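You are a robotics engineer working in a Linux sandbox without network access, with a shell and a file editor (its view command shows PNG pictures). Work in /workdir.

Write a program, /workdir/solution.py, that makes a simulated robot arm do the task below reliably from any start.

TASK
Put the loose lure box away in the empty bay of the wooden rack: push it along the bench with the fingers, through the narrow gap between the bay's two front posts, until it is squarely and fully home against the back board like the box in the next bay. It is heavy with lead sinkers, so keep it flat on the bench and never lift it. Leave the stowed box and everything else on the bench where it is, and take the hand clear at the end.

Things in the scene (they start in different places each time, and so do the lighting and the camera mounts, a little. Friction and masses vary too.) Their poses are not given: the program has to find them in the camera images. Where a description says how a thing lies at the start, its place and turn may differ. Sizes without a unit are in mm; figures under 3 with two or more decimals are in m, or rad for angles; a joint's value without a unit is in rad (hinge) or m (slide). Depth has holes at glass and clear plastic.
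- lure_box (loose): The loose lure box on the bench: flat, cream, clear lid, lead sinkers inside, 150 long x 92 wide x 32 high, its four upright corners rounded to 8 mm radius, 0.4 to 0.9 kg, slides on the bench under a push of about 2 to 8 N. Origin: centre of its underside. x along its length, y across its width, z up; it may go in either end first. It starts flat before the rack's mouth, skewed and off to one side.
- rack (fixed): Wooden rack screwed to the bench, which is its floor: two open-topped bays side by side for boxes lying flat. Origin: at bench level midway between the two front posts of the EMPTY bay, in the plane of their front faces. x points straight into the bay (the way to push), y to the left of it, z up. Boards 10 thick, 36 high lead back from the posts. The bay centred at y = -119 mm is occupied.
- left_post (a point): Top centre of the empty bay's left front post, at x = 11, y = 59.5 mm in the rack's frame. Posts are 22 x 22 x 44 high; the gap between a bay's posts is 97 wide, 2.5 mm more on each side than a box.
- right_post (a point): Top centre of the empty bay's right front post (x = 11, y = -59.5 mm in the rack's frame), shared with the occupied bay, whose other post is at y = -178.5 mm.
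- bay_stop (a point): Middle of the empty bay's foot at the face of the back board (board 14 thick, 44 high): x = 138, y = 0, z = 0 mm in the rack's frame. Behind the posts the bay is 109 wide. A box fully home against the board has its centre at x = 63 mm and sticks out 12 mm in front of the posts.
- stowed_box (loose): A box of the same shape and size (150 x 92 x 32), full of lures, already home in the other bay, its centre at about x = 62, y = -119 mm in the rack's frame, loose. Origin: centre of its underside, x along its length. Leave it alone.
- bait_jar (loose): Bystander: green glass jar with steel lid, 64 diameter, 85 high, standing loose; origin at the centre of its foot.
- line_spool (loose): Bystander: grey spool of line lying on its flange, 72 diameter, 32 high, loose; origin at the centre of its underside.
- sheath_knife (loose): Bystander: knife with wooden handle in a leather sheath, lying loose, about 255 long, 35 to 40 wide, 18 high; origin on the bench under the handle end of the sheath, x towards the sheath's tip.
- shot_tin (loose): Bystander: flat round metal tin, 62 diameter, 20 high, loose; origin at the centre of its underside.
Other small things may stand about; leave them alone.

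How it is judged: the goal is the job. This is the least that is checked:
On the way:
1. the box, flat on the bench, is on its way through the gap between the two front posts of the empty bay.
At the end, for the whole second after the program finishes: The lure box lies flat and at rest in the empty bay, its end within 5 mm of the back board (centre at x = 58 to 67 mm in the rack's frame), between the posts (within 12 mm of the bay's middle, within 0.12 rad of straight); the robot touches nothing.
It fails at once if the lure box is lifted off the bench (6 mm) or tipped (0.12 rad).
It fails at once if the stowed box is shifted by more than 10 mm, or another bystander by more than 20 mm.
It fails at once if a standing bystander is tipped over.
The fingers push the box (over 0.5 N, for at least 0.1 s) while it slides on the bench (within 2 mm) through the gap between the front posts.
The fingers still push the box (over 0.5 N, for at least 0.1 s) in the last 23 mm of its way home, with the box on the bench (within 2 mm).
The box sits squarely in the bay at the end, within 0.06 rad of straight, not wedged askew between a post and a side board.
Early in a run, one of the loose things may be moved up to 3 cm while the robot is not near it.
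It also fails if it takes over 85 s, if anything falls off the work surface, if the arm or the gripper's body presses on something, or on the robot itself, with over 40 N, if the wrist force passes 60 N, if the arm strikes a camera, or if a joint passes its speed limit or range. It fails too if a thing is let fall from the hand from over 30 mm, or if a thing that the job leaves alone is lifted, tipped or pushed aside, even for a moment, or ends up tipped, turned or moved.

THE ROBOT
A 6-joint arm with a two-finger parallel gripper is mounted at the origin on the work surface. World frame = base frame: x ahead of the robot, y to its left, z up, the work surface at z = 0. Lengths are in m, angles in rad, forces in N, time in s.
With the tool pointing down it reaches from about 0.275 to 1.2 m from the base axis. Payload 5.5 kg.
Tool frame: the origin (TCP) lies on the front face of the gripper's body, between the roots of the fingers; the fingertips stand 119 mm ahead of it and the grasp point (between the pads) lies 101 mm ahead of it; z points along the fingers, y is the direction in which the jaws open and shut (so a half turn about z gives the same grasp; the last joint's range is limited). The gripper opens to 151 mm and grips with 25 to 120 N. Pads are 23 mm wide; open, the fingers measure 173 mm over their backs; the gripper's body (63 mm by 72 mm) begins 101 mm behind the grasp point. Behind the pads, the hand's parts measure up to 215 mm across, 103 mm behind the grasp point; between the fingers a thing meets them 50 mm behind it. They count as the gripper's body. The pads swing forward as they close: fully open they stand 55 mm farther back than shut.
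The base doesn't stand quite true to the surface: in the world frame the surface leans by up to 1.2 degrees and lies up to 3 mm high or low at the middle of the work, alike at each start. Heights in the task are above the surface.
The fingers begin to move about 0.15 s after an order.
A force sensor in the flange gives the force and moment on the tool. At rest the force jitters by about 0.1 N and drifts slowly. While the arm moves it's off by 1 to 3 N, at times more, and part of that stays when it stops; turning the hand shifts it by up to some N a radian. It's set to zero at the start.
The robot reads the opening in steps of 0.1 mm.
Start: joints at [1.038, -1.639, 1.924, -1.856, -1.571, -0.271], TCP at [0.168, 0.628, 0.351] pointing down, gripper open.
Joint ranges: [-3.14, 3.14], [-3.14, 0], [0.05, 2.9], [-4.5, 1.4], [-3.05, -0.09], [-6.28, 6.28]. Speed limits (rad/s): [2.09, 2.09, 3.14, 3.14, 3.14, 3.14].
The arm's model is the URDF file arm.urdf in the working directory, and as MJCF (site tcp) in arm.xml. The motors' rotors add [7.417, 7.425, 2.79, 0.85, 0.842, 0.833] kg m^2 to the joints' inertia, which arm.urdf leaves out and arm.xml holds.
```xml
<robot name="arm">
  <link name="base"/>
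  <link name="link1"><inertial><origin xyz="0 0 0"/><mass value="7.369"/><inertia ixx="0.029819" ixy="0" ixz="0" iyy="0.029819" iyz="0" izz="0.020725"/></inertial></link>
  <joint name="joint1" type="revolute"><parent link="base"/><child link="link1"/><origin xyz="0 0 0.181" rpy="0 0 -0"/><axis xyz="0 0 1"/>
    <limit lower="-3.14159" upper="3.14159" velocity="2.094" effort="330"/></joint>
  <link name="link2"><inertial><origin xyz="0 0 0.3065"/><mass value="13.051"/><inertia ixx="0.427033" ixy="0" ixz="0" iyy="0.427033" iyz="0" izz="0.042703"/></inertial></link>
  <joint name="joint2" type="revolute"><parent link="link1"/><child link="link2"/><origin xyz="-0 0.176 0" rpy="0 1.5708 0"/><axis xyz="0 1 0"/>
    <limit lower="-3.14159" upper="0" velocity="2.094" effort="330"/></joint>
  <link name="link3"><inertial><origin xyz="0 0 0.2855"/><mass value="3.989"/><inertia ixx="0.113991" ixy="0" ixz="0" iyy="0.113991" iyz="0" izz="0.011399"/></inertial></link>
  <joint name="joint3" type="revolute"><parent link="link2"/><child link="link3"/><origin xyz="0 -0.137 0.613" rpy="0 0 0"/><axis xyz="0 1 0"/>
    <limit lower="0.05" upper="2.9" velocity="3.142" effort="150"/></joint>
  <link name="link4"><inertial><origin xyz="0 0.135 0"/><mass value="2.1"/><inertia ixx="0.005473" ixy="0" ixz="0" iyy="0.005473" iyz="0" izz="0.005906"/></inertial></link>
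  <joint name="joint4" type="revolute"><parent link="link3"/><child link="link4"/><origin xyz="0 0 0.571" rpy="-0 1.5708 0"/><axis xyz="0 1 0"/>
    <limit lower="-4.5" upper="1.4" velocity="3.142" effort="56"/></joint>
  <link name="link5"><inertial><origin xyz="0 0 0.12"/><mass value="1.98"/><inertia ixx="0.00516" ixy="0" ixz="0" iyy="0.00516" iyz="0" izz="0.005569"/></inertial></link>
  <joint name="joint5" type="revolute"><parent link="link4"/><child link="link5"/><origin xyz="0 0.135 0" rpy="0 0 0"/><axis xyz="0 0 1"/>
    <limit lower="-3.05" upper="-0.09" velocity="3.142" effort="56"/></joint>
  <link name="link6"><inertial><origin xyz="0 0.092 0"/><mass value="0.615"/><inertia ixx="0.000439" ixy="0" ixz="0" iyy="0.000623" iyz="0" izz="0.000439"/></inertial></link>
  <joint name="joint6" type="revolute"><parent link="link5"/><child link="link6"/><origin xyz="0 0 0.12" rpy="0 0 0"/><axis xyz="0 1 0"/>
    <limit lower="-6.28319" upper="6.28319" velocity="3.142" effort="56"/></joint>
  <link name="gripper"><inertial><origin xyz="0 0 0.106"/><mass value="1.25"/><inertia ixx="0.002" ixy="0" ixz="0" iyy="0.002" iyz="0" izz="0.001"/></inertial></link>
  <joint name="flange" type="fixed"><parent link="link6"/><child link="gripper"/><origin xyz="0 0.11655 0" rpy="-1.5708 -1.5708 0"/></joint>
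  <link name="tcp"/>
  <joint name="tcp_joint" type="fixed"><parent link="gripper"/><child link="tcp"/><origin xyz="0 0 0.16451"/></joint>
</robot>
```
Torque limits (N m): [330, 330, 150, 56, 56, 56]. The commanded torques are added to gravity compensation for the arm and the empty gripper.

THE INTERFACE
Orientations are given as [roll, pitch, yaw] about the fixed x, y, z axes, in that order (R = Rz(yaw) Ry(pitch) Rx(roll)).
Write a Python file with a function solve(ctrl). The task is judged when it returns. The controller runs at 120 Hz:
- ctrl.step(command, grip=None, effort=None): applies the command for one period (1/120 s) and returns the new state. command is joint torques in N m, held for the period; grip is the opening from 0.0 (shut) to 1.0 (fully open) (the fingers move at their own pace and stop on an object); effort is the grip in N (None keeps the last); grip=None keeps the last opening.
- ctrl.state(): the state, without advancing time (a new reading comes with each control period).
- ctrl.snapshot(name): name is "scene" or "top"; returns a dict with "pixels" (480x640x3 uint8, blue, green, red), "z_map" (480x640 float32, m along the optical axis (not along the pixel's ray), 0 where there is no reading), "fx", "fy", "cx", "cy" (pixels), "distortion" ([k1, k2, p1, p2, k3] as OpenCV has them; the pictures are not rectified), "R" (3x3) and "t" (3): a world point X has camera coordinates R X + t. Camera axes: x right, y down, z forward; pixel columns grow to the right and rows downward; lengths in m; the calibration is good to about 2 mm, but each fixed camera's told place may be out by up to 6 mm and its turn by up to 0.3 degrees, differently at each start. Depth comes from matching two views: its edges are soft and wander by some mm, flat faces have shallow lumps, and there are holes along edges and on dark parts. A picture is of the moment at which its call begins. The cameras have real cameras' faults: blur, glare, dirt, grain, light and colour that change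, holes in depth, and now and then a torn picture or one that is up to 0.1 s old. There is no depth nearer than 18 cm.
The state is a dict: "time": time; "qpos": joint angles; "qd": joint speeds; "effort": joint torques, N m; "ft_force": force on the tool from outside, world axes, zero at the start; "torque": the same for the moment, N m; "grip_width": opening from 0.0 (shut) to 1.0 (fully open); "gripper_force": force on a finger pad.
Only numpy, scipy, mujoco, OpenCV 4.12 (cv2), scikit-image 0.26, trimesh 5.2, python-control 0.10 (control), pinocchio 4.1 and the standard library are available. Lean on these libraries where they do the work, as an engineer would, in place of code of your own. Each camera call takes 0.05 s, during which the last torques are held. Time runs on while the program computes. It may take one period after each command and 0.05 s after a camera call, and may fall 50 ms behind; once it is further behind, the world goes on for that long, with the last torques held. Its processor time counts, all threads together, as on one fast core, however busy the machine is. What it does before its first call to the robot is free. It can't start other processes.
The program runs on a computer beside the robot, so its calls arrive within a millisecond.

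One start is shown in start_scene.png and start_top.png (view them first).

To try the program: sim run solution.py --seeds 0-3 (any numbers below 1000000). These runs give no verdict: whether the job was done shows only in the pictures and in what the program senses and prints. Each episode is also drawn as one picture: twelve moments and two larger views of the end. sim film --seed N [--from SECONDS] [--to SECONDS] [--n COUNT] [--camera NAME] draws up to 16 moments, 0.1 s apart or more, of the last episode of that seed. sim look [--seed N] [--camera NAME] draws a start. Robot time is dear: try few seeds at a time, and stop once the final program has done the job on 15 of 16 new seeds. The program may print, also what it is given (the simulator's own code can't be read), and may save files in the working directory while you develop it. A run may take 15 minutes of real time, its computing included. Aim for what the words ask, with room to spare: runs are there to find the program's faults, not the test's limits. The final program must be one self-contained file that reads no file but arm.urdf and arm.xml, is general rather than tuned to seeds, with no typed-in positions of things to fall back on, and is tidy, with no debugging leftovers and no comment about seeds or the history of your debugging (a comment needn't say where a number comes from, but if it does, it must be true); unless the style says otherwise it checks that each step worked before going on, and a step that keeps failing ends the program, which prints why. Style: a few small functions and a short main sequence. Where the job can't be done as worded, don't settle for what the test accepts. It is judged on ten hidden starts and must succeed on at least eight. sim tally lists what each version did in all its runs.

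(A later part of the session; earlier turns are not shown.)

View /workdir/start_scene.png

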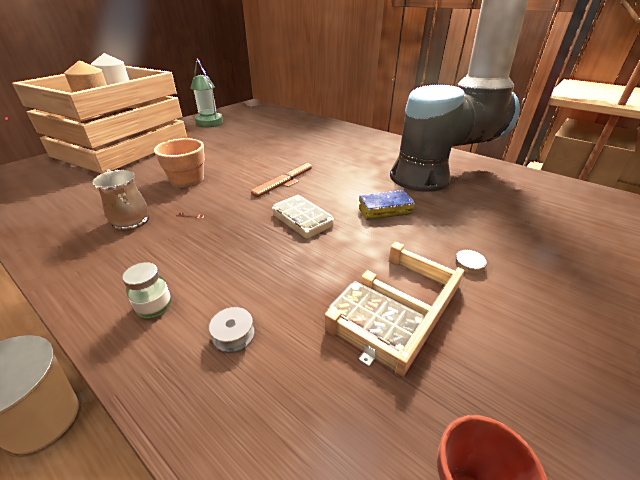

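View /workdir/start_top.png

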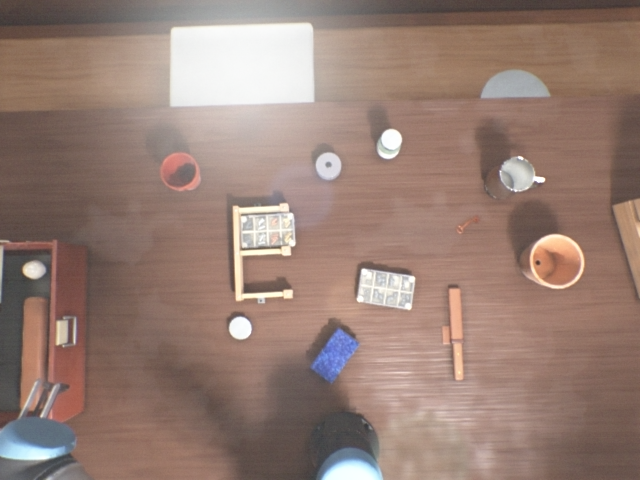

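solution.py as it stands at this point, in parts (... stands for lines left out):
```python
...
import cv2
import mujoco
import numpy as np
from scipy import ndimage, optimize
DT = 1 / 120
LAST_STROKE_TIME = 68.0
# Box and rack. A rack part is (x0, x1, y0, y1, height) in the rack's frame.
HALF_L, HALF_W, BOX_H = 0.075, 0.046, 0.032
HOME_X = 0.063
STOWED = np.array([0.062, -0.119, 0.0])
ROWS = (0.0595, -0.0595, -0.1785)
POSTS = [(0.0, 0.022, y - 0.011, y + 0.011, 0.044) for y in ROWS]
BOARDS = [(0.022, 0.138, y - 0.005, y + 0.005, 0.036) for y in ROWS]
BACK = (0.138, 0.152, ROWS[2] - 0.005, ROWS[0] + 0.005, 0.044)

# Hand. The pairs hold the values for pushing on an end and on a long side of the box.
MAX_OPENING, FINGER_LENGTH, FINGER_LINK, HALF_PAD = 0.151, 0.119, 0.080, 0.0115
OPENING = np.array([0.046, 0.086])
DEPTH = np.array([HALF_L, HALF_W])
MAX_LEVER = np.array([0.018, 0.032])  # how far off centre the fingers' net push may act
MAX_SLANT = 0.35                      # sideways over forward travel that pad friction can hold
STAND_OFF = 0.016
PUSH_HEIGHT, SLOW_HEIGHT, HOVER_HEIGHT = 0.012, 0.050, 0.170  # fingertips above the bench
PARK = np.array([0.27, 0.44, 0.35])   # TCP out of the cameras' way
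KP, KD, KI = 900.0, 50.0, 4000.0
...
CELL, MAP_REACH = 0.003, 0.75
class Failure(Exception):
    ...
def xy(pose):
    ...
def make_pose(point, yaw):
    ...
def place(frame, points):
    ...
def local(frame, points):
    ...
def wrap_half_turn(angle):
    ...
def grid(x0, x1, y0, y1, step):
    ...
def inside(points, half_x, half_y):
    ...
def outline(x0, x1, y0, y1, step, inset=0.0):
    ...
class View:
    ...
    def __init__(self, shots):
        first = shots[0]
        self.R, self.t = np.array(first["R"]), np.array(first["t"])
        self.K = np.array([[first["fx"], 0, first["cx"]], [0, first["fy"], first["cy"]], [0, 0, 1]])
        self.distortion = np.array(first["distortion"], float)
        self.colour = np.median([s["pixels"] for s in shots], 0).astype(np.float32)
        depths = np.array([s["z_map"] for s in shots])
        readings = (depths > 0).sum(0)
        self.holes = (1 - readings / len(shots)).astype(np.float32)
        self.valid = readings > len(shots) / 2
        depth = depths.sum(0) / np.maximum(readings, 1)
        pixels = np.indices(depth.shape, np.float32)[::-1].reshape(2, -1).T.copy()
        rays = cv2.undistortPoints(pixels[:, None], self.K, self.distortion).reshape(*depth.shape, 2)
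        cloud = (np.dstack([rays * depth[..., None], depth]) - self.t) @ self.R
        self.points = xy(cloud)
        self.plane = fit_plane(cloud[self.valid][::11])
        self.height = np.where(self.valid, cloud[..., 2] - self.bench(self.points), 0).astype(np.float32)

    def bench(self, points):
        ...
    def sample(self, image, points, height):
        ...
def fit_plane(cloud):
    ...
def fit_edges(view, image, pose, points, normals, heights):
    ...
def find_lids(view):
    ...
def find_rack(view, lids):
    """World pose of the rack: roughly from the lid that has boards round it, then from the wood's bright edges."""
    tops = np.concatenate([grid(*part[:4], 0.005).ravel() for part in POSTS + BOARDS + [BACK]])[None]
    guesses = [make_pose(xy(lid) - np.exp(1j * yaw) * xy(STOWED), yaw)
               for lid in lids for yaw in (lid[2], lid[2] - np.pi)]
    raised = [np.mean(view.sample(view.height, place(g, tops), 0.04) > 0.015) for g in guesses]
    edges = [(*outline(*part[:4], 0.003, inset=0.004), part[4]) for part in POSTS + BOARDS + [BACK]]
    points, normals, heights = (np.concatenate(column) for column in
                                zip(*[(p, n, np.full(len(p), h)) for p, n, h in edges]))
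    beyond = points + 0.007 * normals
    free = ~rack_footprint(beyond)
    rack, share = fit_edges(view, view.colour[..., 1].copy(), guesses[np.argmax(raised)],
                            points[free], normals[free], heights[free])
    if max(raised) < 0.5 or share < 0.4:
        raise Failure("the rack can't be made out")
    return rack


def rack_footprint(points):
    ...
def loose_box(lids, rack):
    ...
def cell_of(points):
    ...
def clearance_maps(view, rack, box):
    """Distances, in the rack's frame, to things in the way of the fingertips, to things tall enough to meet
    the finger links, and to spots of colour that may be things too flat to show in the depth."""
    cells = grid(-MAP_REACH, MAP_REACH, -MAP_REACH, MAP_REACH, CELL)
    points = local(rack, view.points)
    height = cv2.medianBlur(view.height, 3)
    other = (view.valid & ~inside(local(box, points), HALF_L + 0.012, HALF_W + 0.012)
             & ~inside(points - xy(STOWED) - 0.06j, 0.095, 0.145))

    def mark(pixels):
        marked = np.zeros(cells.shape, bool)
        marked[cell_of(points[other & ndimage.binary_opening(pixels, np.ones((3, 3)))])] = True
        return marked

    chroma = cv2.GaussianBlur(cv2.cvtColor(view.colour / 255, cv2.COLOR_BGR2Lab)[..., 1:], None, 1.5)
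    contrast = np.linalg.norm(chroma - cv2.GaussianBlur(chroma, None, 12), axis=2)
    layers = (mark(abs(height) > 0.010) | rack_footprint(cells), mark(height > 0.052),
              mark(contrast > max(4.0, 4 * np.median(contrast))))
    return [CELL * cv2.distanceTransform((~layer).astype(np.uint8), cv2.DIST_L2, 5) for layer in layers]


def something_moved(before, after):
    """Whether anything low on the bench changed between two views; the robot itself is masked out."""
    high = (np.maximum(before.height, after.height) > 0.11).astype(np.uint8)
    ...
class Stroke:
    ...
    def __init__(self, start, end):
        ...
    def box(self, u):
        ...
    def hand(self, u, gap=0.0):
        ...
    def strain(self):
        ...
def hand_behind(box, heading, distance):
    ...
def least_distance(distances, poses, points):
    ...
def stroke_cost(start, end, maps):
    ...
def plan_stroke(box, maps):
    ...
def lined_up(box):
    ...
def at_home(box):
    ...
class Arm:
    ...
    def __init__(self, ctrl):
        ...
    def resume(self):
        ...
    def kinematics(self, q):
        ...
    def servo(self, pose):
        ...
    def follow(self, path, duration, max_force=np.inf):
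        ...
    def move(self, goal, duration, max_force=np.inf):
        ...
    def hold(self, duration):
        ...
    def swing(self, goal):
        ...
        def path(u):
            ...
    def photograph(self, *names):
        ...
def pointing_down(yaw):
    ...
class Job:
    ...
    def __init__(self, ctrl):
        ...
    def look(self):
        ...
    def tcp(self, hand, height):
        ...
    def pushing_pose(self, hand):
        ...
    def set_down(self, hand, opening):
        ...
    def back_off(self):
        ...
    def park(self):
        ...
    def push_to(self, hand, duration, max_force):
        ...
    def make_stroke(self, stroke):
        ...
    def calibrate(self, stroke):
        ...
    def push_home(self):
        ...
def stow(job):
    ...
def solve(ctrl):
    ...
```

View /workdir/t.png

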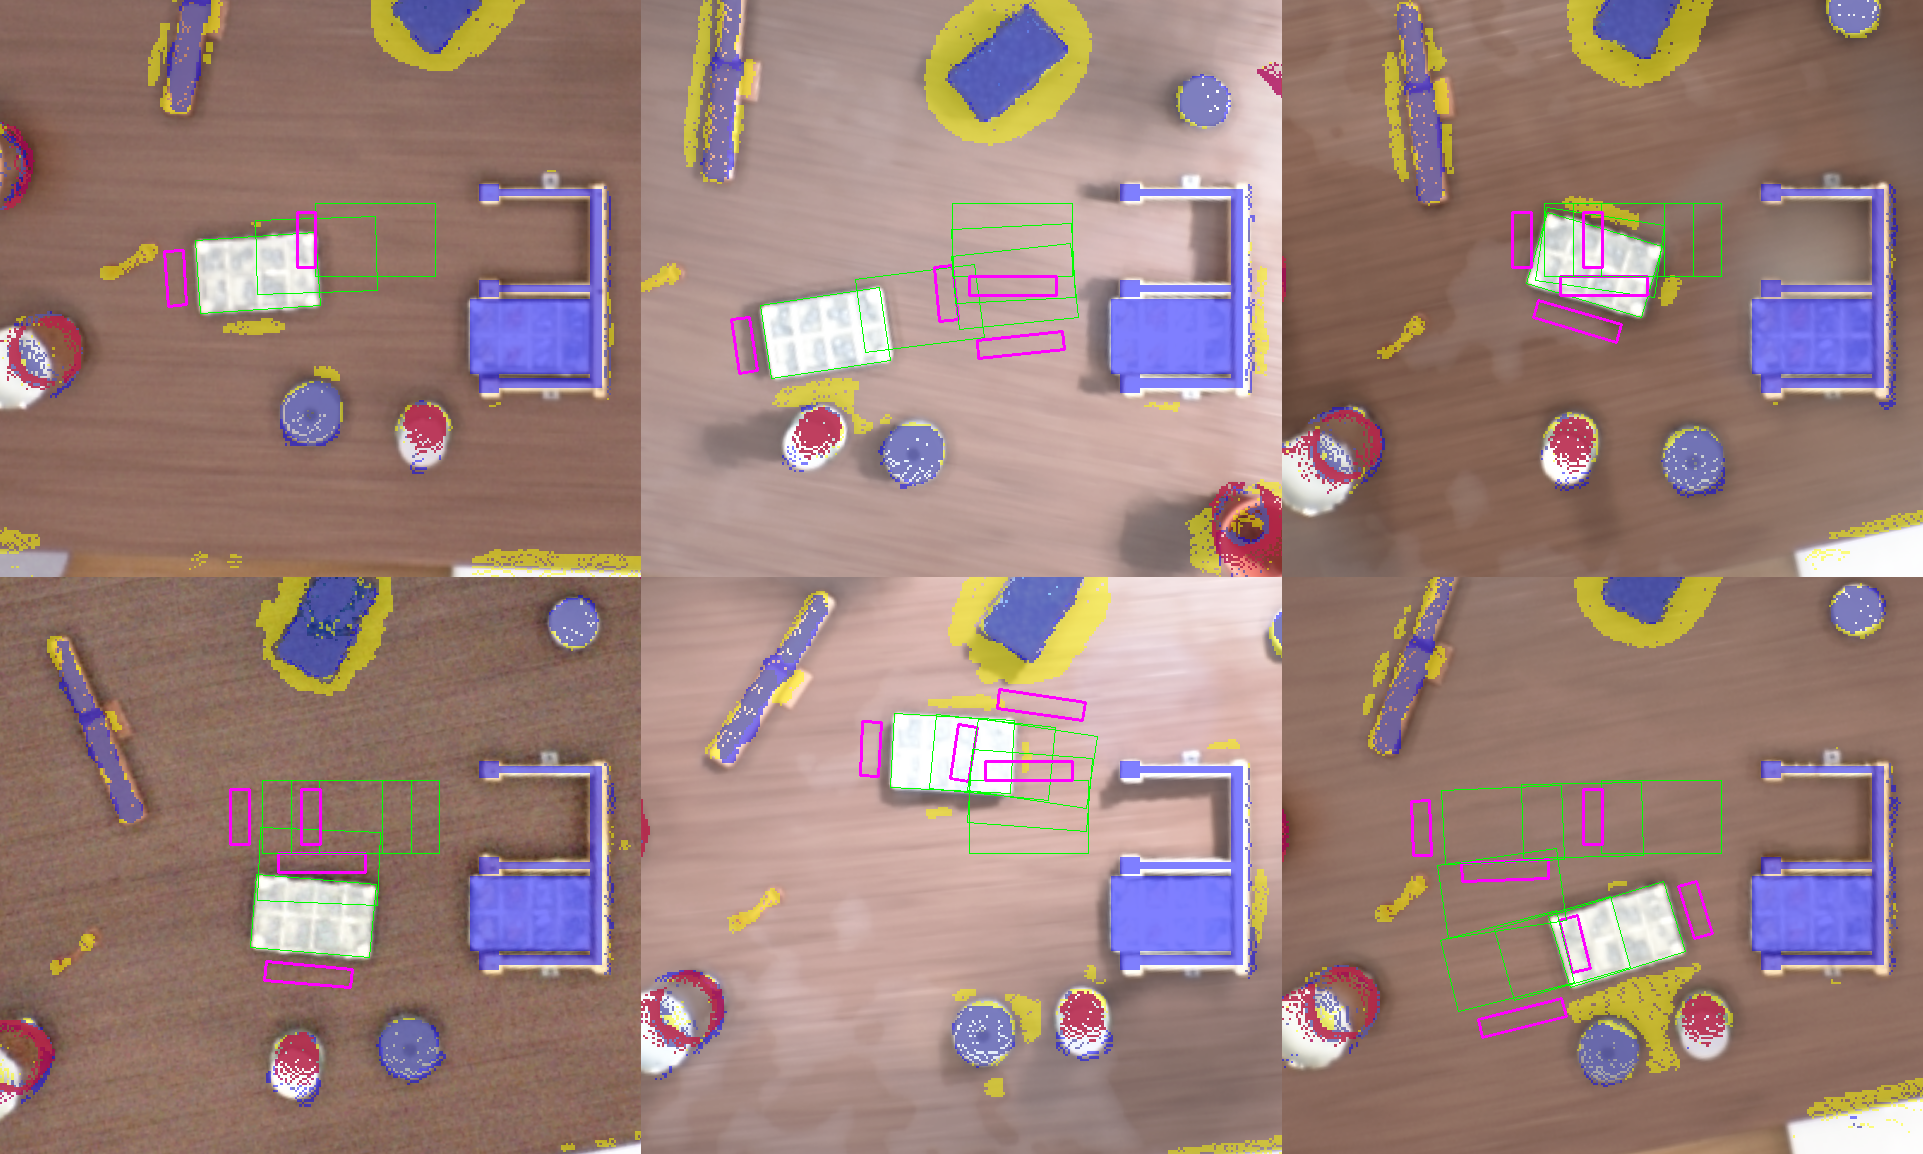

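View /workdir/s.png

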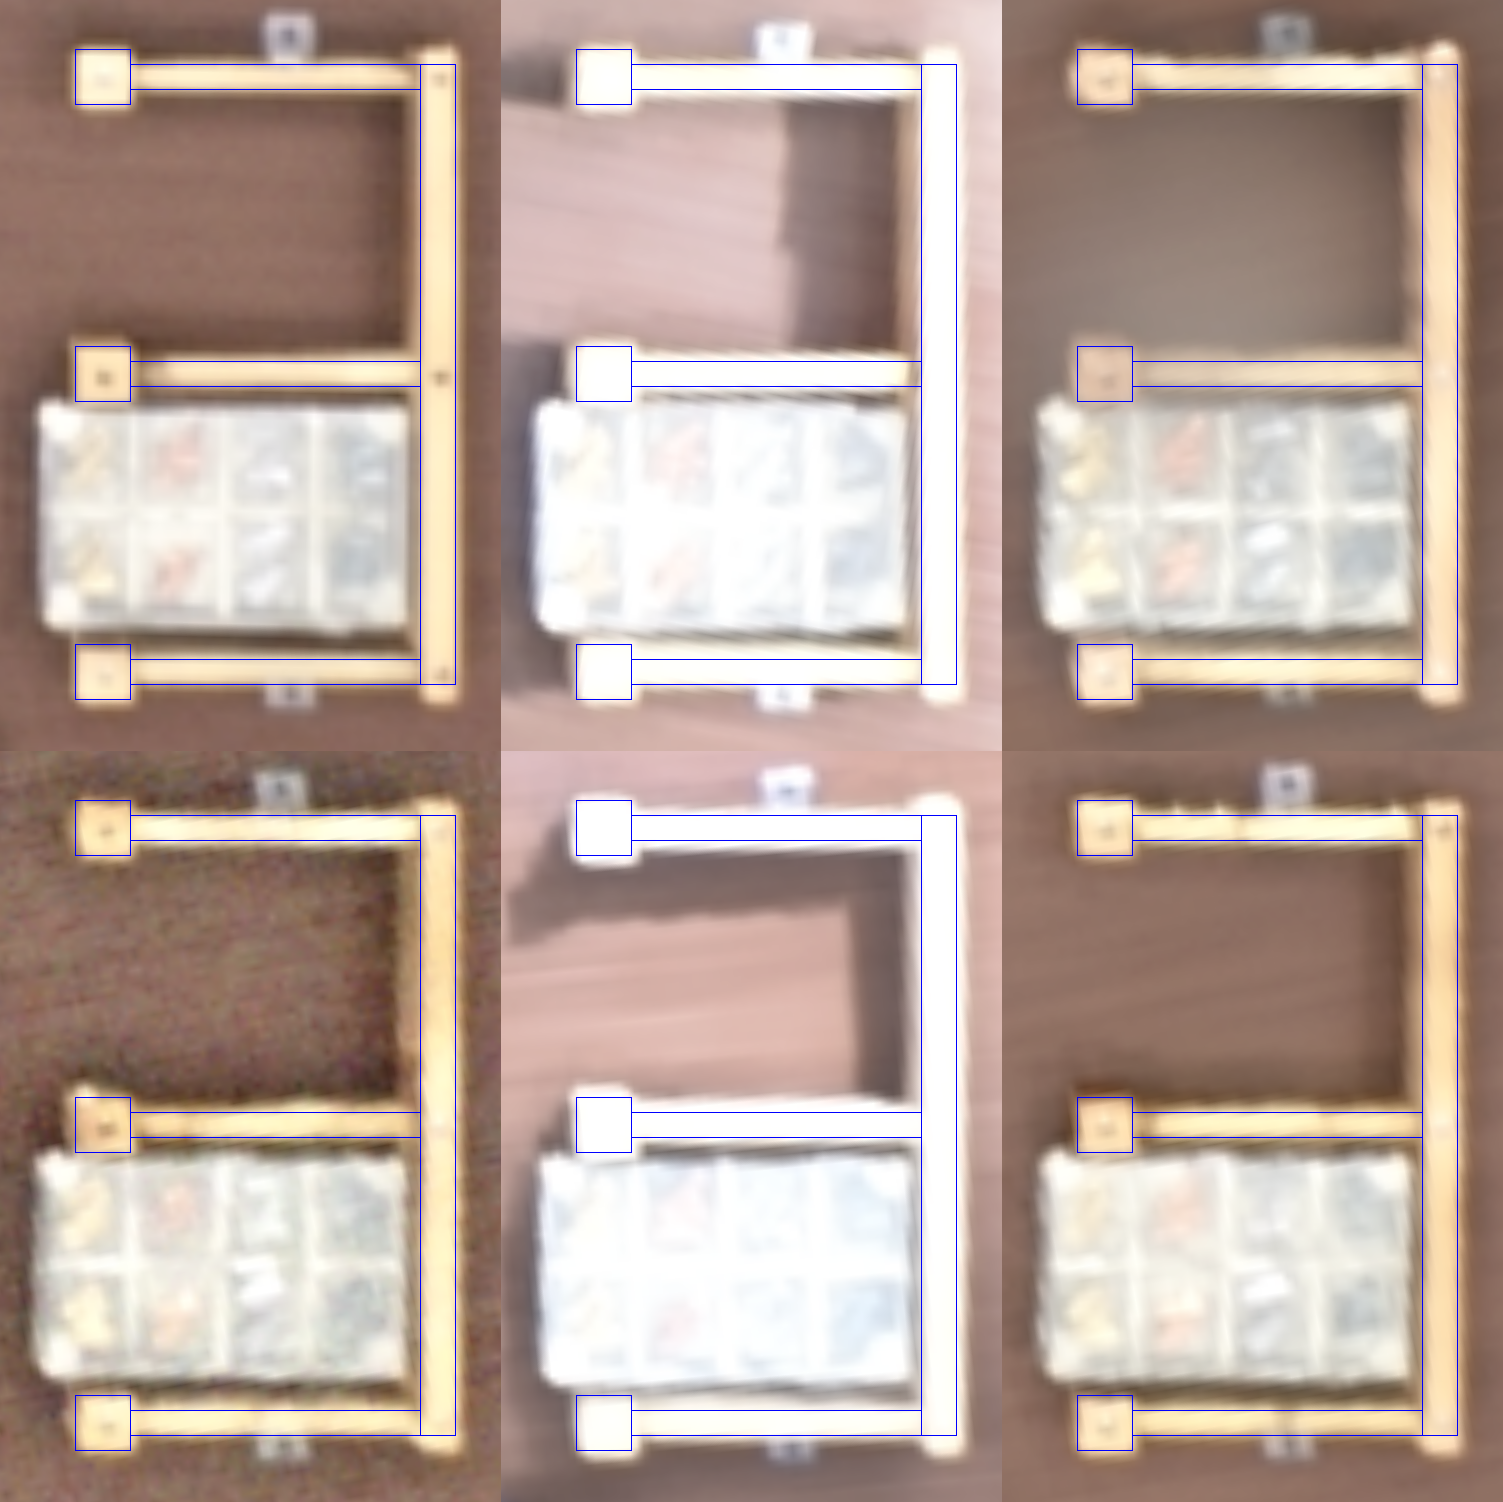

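```bash
cd /workdir; python3 - <<'E'
s=open('solution.py').read()
def rep(a,b):
    global s
    assert s.count(a)==1,a
    s=s.replace(a,b)
rep("ROWS[2] - 0.005, ROWS[0] + 0.005, 0.044","ROWS[2] - 0.011, ROWS[0] + 0.011, 0.044")
rep("""        depth = depths.sum(0) / np.maximum(readings, 1)
""","""        middle = len(shots) - 1 - readings // 2  # missing readings sort first
        depth = np.take_along_axis(np.sort(depths, 0), middle[None], 0)[0]
""")
rep("""    chroma = cv2.GaussianBlur(cv2.cvtColor(view.colour / 255, cv2.COLOR_BGR2Lab)[..., 1:], None, 1.5)
    contrast = np.linalg.norm(chroma - cv2.GaussianBlur(chroma, None, 12), axis=2)
    layers = (mark(abs(height) > 0.010) | rack_footprint(cells), mark(height > 0.052),
              mark(contrast > max(4.0, 4 * np.median(contrast))))
""","""    lab = cv2.cvtColor(view.colour.astype(np.uint8), cv2.COLOR_BGR2Lab)
    chroma = lab[..., 1:].astype(np.float32) - cv2.medianBlur(lab, 71)[..., 1:]
    contrast = np.linalg.norm(cv2.GaussianBlur(chroma, None, 1.2), axis=2)
    tall = ndimage.binary_dilation(mark(height > 0.052), iterations=2)  # soft depth edges shrink tall things
    layers = (mark(abs(height) > 0.010) | tall | rack_footprint(cells), tall,
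              mark(contrast > max(4.5, 4 * np.median(contrast))))
""")
rep("""    rack, share = fit_edges(view, view.colour[..., 1].copy(), guesses[np.argmax(raised)],
                            points[free], normals[free], heights[free])
    if max(raised) < 0.5 or share < 0.4:
        raise Failure("the rack can't be made out")
    return rack
""","""    rack, share = fit_edges(view, view.colour[..., 1].copy(), rough, points[free], normals[free], heights[free])
    return rack if share > 0.7 else rough  # glare can wash the edges out
""")
rep("""    edges = [(*outline""","""    if max(raised) < 0.5:
        raise Failure("the rack can't be made out")
    rough = guesses[np.argmax(raised)]
    edges = [(*outline""")
open('solution.py','w').write(s)
E
cat > dbg_part.py <<'E'

import pickle,time
np.set_printoptions(precision=4,suppress=True,linewidth=200)
LOG=[];LOOKS=[];SHOTS=[]
_servo=Arm.servo
def servo(self,pose):
    _servo(self,pose); s=self.state
    LOG.append(np.r_[s['time'],pose,s['ft_force'],s['torque'],self.q-s['qpos']])
Arm.servo=servo
_ph=Arm.photograph
def ph(self,*n):
    r=_ph(self,*n); SHOTS.append(r); self.p0=self.pose.copy(); return r
Arm.photograph=ph
_res=Arm.resume
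def res(self):
    _res(self)
    if hasattr(self,'p0') and np.abs(self.pose-self.p0)[:3].max()>.002: print('   drift',self.pose-self.p0)
Arm.resume=res
_look=Job.look
def look(self):
    _look(self); print('t=%.1f'%self.arm.ctrl.state()['time'],'box',self.box,'err',np.round(self.camera_error*1e3,1)); LOOKS.append((self.rack,self.box))
Job.look=look
_ms=Job.make_stroke
def ms(self,s):
    print('   stroke to',s.end,'heading %.2f strain %.2f'%(s.heading,s.strain())); return _ms(self,s)
Job.make_stroke=ms
_p=Job.push_home
def p(self):
    print('   home, err',np.round(self.camera_error*1e3,1)); r=_p(self); print('   firm',r,'t=%.1f'%self.arm.state['time']); return r
Job.push_home=p
_solve=solve
def solve(ctrl):
    try: _solve(ctrl)
    finally:
        f='data/run_%d.pkl'%time.time_ns(); print(f)
        pickle.dump(dict(log=np.array(LOG),looks=LOOKS,scene=SHOTS[0][:2],top=SHOTS[0][2:],last=SHOTS[-1],hover=SHOTS[1] if len(SHOTS)>1 else None),open(f,'wb'))
E
OMP_NUM_THREADS=1 python3 off.py 'data/cap*' | grep -v scene; cat solution.py dbg_part.py > dev.py; sim run dev.py --seeds 0-1
```

View /workdir/t.png

```text
   share 0.97   share 0.92   share 0.99
 data/cap_1799216795278510476.pkl [0.56   0.0688 1.6043] [-0.2779 -0.0412  0.0656] stowed (61.9-118.9j) -0.0008
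   share 0.88   share 0.99   share 1.00
     [-0.125  0.     0.   ] 0.0 0.8442036432694056
  t 0.3015739929999999 0.41753654500000015 0.4685663390000001 1.229467615
   share 0.97   share 0.97   share 0.92
 data/cap_1799216795377009612.pkl [0.4364 0.2079 1.7672] [-0.3691 -0.1159  0.1504] stowed (61.4-118.6j) 0.0024
   share 0.95   share 0.92   share 0.99
     [-0.1699 -0.1251 -0.5532] 0.0 0.44783214238718355
     [-0.125  0.     0.   ] 1.5707963267948966 0.1944601797515947
  t 0.15452464800000065 0.2722217819999999 0.11945323399999985 1.382103839
   share 0.99   share 0.96   share 0.96
 data/cap_1799216796677298946.pkl [0.5803 0.0989 1.3517] [-0.2094 -0.0311 -0.2884] stowed (62.5-118.7j) 0.0011
   share 0.89   share 1.00   share 1.00
     [-0.1961  0.0185 -0.2331] 1.5707963267948966 0.06901255647960622
     [-0.125  0.     0.   ] 0.0 0.42287788734495835
  t 0.21851778799999977 0.37892852799999943 0.1755227579999996 0.4667935934999994
   share 0.99   share 0.97   share 0.96
 data/cap_1799216797226722449.pkl [0.5305 0.1659 1.3883] [-0.2083 -0.1238 -0.0858] stowed (62.3-118.6j) -0.0085
   share 0.95   share 1.00   share 0.99
     [-0.1975  0.      0.    ] 1.5707963267948966 0.12741866365870852
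     [-0.125  0.     0.   ] 0.0 0.0
  t 0.16358342299999862 0.33001508800000146 0.17643277899999887 0.5395682950000005
   share 0.96   share 0.97   share 0.99
 data/cap_1799216816764647156.pkl [0.5338 0.101  1.4673] [-0.2105  0.0795 -0.0538] stowed (62.1-119.9j) 0.003
   share 0.88   share 1.00   share 0.99
     [-0.1279  0.0824 -0.1326] 0.0 0.3693069443343063
     [-0.13  0.    0.  ] -1.5707963267948966 0.16552791097125166
  t 0.1487698679999987 0.36067962000000087 0.17942855999999985 0.8814514920000001
   share 0.99   share 0.96   share 1.00
 data/cap_1799216816771768782.pkl [0.5829 0.095  1.3792] [-0.181  -0.1468  0.2997] stowed (62.2-119.2j) 0.0015
   share 0.99   share 0.99   share 0.99
     [-0.3254 -0.2149  1.0324] 3.141592653589793 0.6540476789438014
     [-0.115  0.     0.   ] 0.0 0.8209624667812494
  t 0.18697729300000177 0.3910780540000012 0.15057607600000011 1.1374986150000002
seed 0: ran (42.07 s, 1.23 s of it while the program computed)
  peaks (forces smoothed over 0.04 s; joint_speed as a share of its limit): {'wrist_N': 22.76, 'joint_speed': 0.69}
  printed:
    t=0.9 box [-0.2096 -0.0311 -0.2844] err 0j
       stroke to [-0.1963  0.0185 -0.2291] heading 1.57 strain 0.06
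       drift [-0.3596  0.5879  0.0716  1.2754]
    t=11.8 box [-0.2089  0.0228 -0.2261] err 0j
       stroke to [-0.125  0.     0.   ] heading 0.00 strain 0.44
       drift [-0.1997  0.6333  0.064   1.4606]
    t=23.1 box [-0.124   0.0002 -0.0048] err (-0.3-1.3j)
       home, err (-1.3-1.3j)
       firm True t=35.7
       drift [-0.2614  0.5636  0.0638  4.0467]
    t=40.5 box [ 0.0626 -0.0013 -0.0026] err (-1.3-1.3j)
    box home at x = 62.6 mm, y = -1.3 mm, -0.003 rad from straight
    data/run_1799217895853630246.pkl
seed 1: ran (50.11 s, 1.68 s of it while the program computed)
  peaks (forces smoothed over 0.04 s; joint_speed as a share of its limit): {'wrist_N': 23.48, 'joint_speed': 0.68}
  printed:
    t=0.8 box [-0.3689 -0.1156  0.1554] err 0j
       stroke to [-0.1696 -0.1248 -0.5482] heading 0.00 strain 0.46
    something on the bench has moved; looking again
       drift [-0.3871  0.6675  0.0609  1.354 ]
    t=7.0 box [-0.3834 -0.136   0.1562] err 0j
       stroke to [-0.4374 -0.1387  0.325 ] heading 3.14 strain 0.55
       drift [-0.3392  0.4854  0.062   1.3709]
    t=17.5 box [-0.4272 -0.1407  0.3279] err 0j
       stroke to [-0.125  0.     0.   ] heading 0.00 strain 0.84
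       drift [-0.4436  0.7202  0.0602  0.7241]
    t=32.9 box [-0.126  -0.001   0.0015] err (-8.6-2.9j)
       home, err (-7.5-2.9j)
       firm True t=45.4
       drift [-0.2164  0.4629  0.0637  0.6473]
    t=48.5 box [ 0.0621  0.0002 -0.    ] err (-7.5-2.9j)
    box home at x = 62.1 mm, y = 0.2 mm, -0.000 rad from straight
    data/run_1799217930965446505.pkl
seed 0 drawn, picture: /workdir/pics/film_9_0.png
seed 1 drawn, picture: /workdir/pics/film_9_1.png
2 run
```

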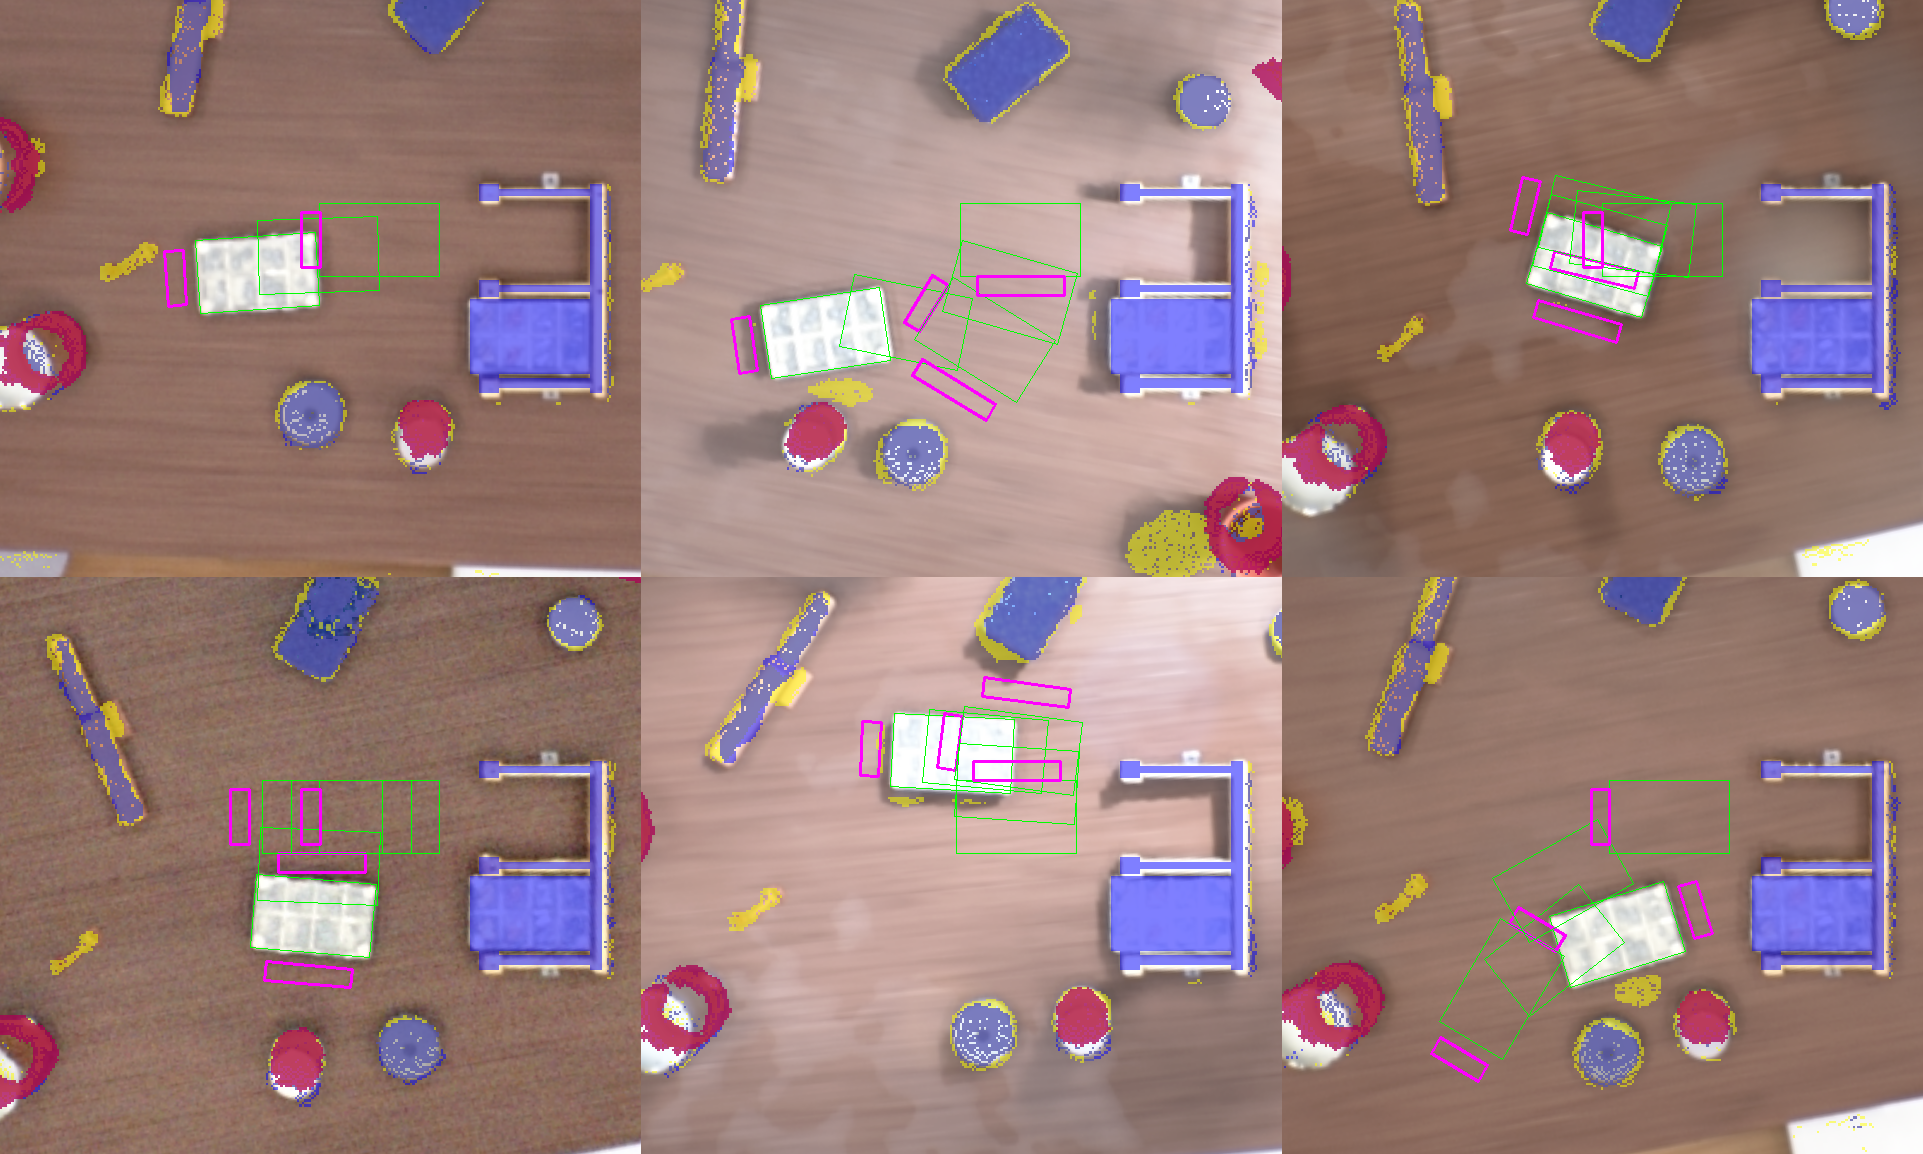

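View /workdir/pics/film_9_0.png

```bash
cd /workdir; cat > pl.py <<'E'
import pickle,sys,numpy as np,matplotlib;matplotlib.use('Agg');import matplotlib.pyplot as P
fs=sys.argv[1:];f,ax=P.subplots(len(fs),1,figsize=(18,3.3*len(fs)),squeeze=False)
for a,n in zip(ax[:,0],fs):
    d=pickle.load(open(n,'rb'));L=d['log'];r=d['looks'][0][0]
    F=(L[:,5]+1j*L[:,6])*np.exp(-1j*r[2]);p=(L[:,1]+1j*L[:,2]-r[0]-1j*r[1])*np.exp(-1j*r[2])
    a.plot(L[:,0],F.real,L[:,0],F.imag,L[:,0],L[:,7],L[:,0],L[:,3]*50,'k',L[:,0],np.clip(p.imag*1e3,-15,15),'m',L[:,0],1e3*abs(L[:,11:]).max(1),'y',lw=.7);a.grid();a.set_ylim(-25,20)
P.tight_layout();P.savefig('p.png')
E
python3 pl.py data/run*; sim tally
```

View /workdir/p.png

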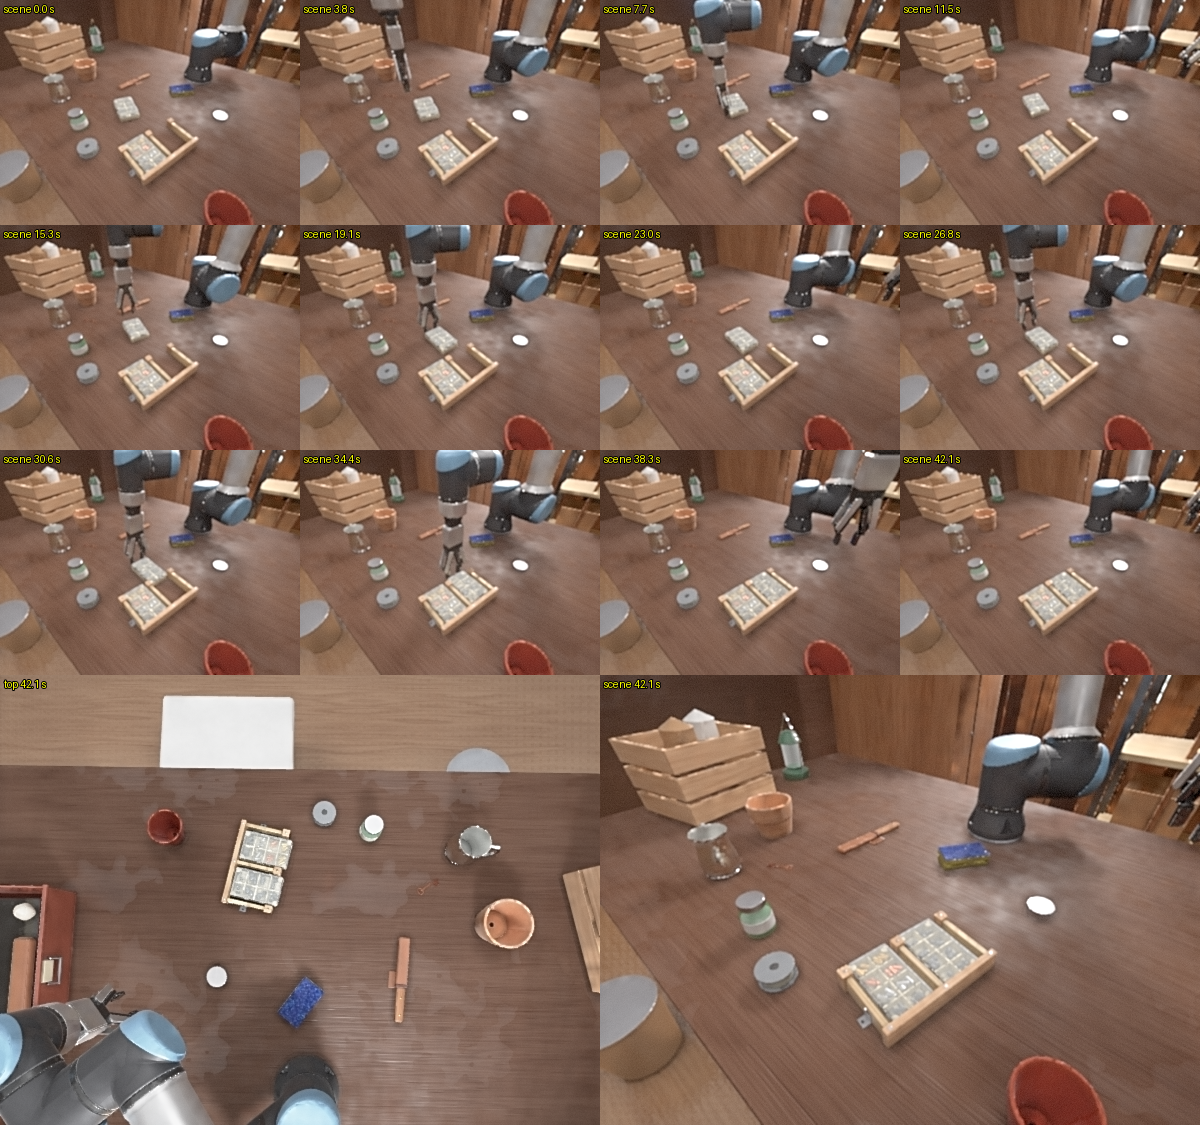

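```text
version 1, cap.py: 6 runs, on seeds 0-5; peak wrist force 0 N, highest fall 0 mm, largest shift of a thing to be left alone 0 mm
version 2, exp1.py: 1 runs, on seeds 0; peak wrist force 10 N, highest fall 0 mm, largest shift of a thing to be left alone 0 mm
version 3, dev.py: 2 runs, on seeds 0-1; peak wrist force 24 N, highest fall 0 mm, largest shift of a thing to be left alone 0 mm
The program as it stands hasn't run.
```

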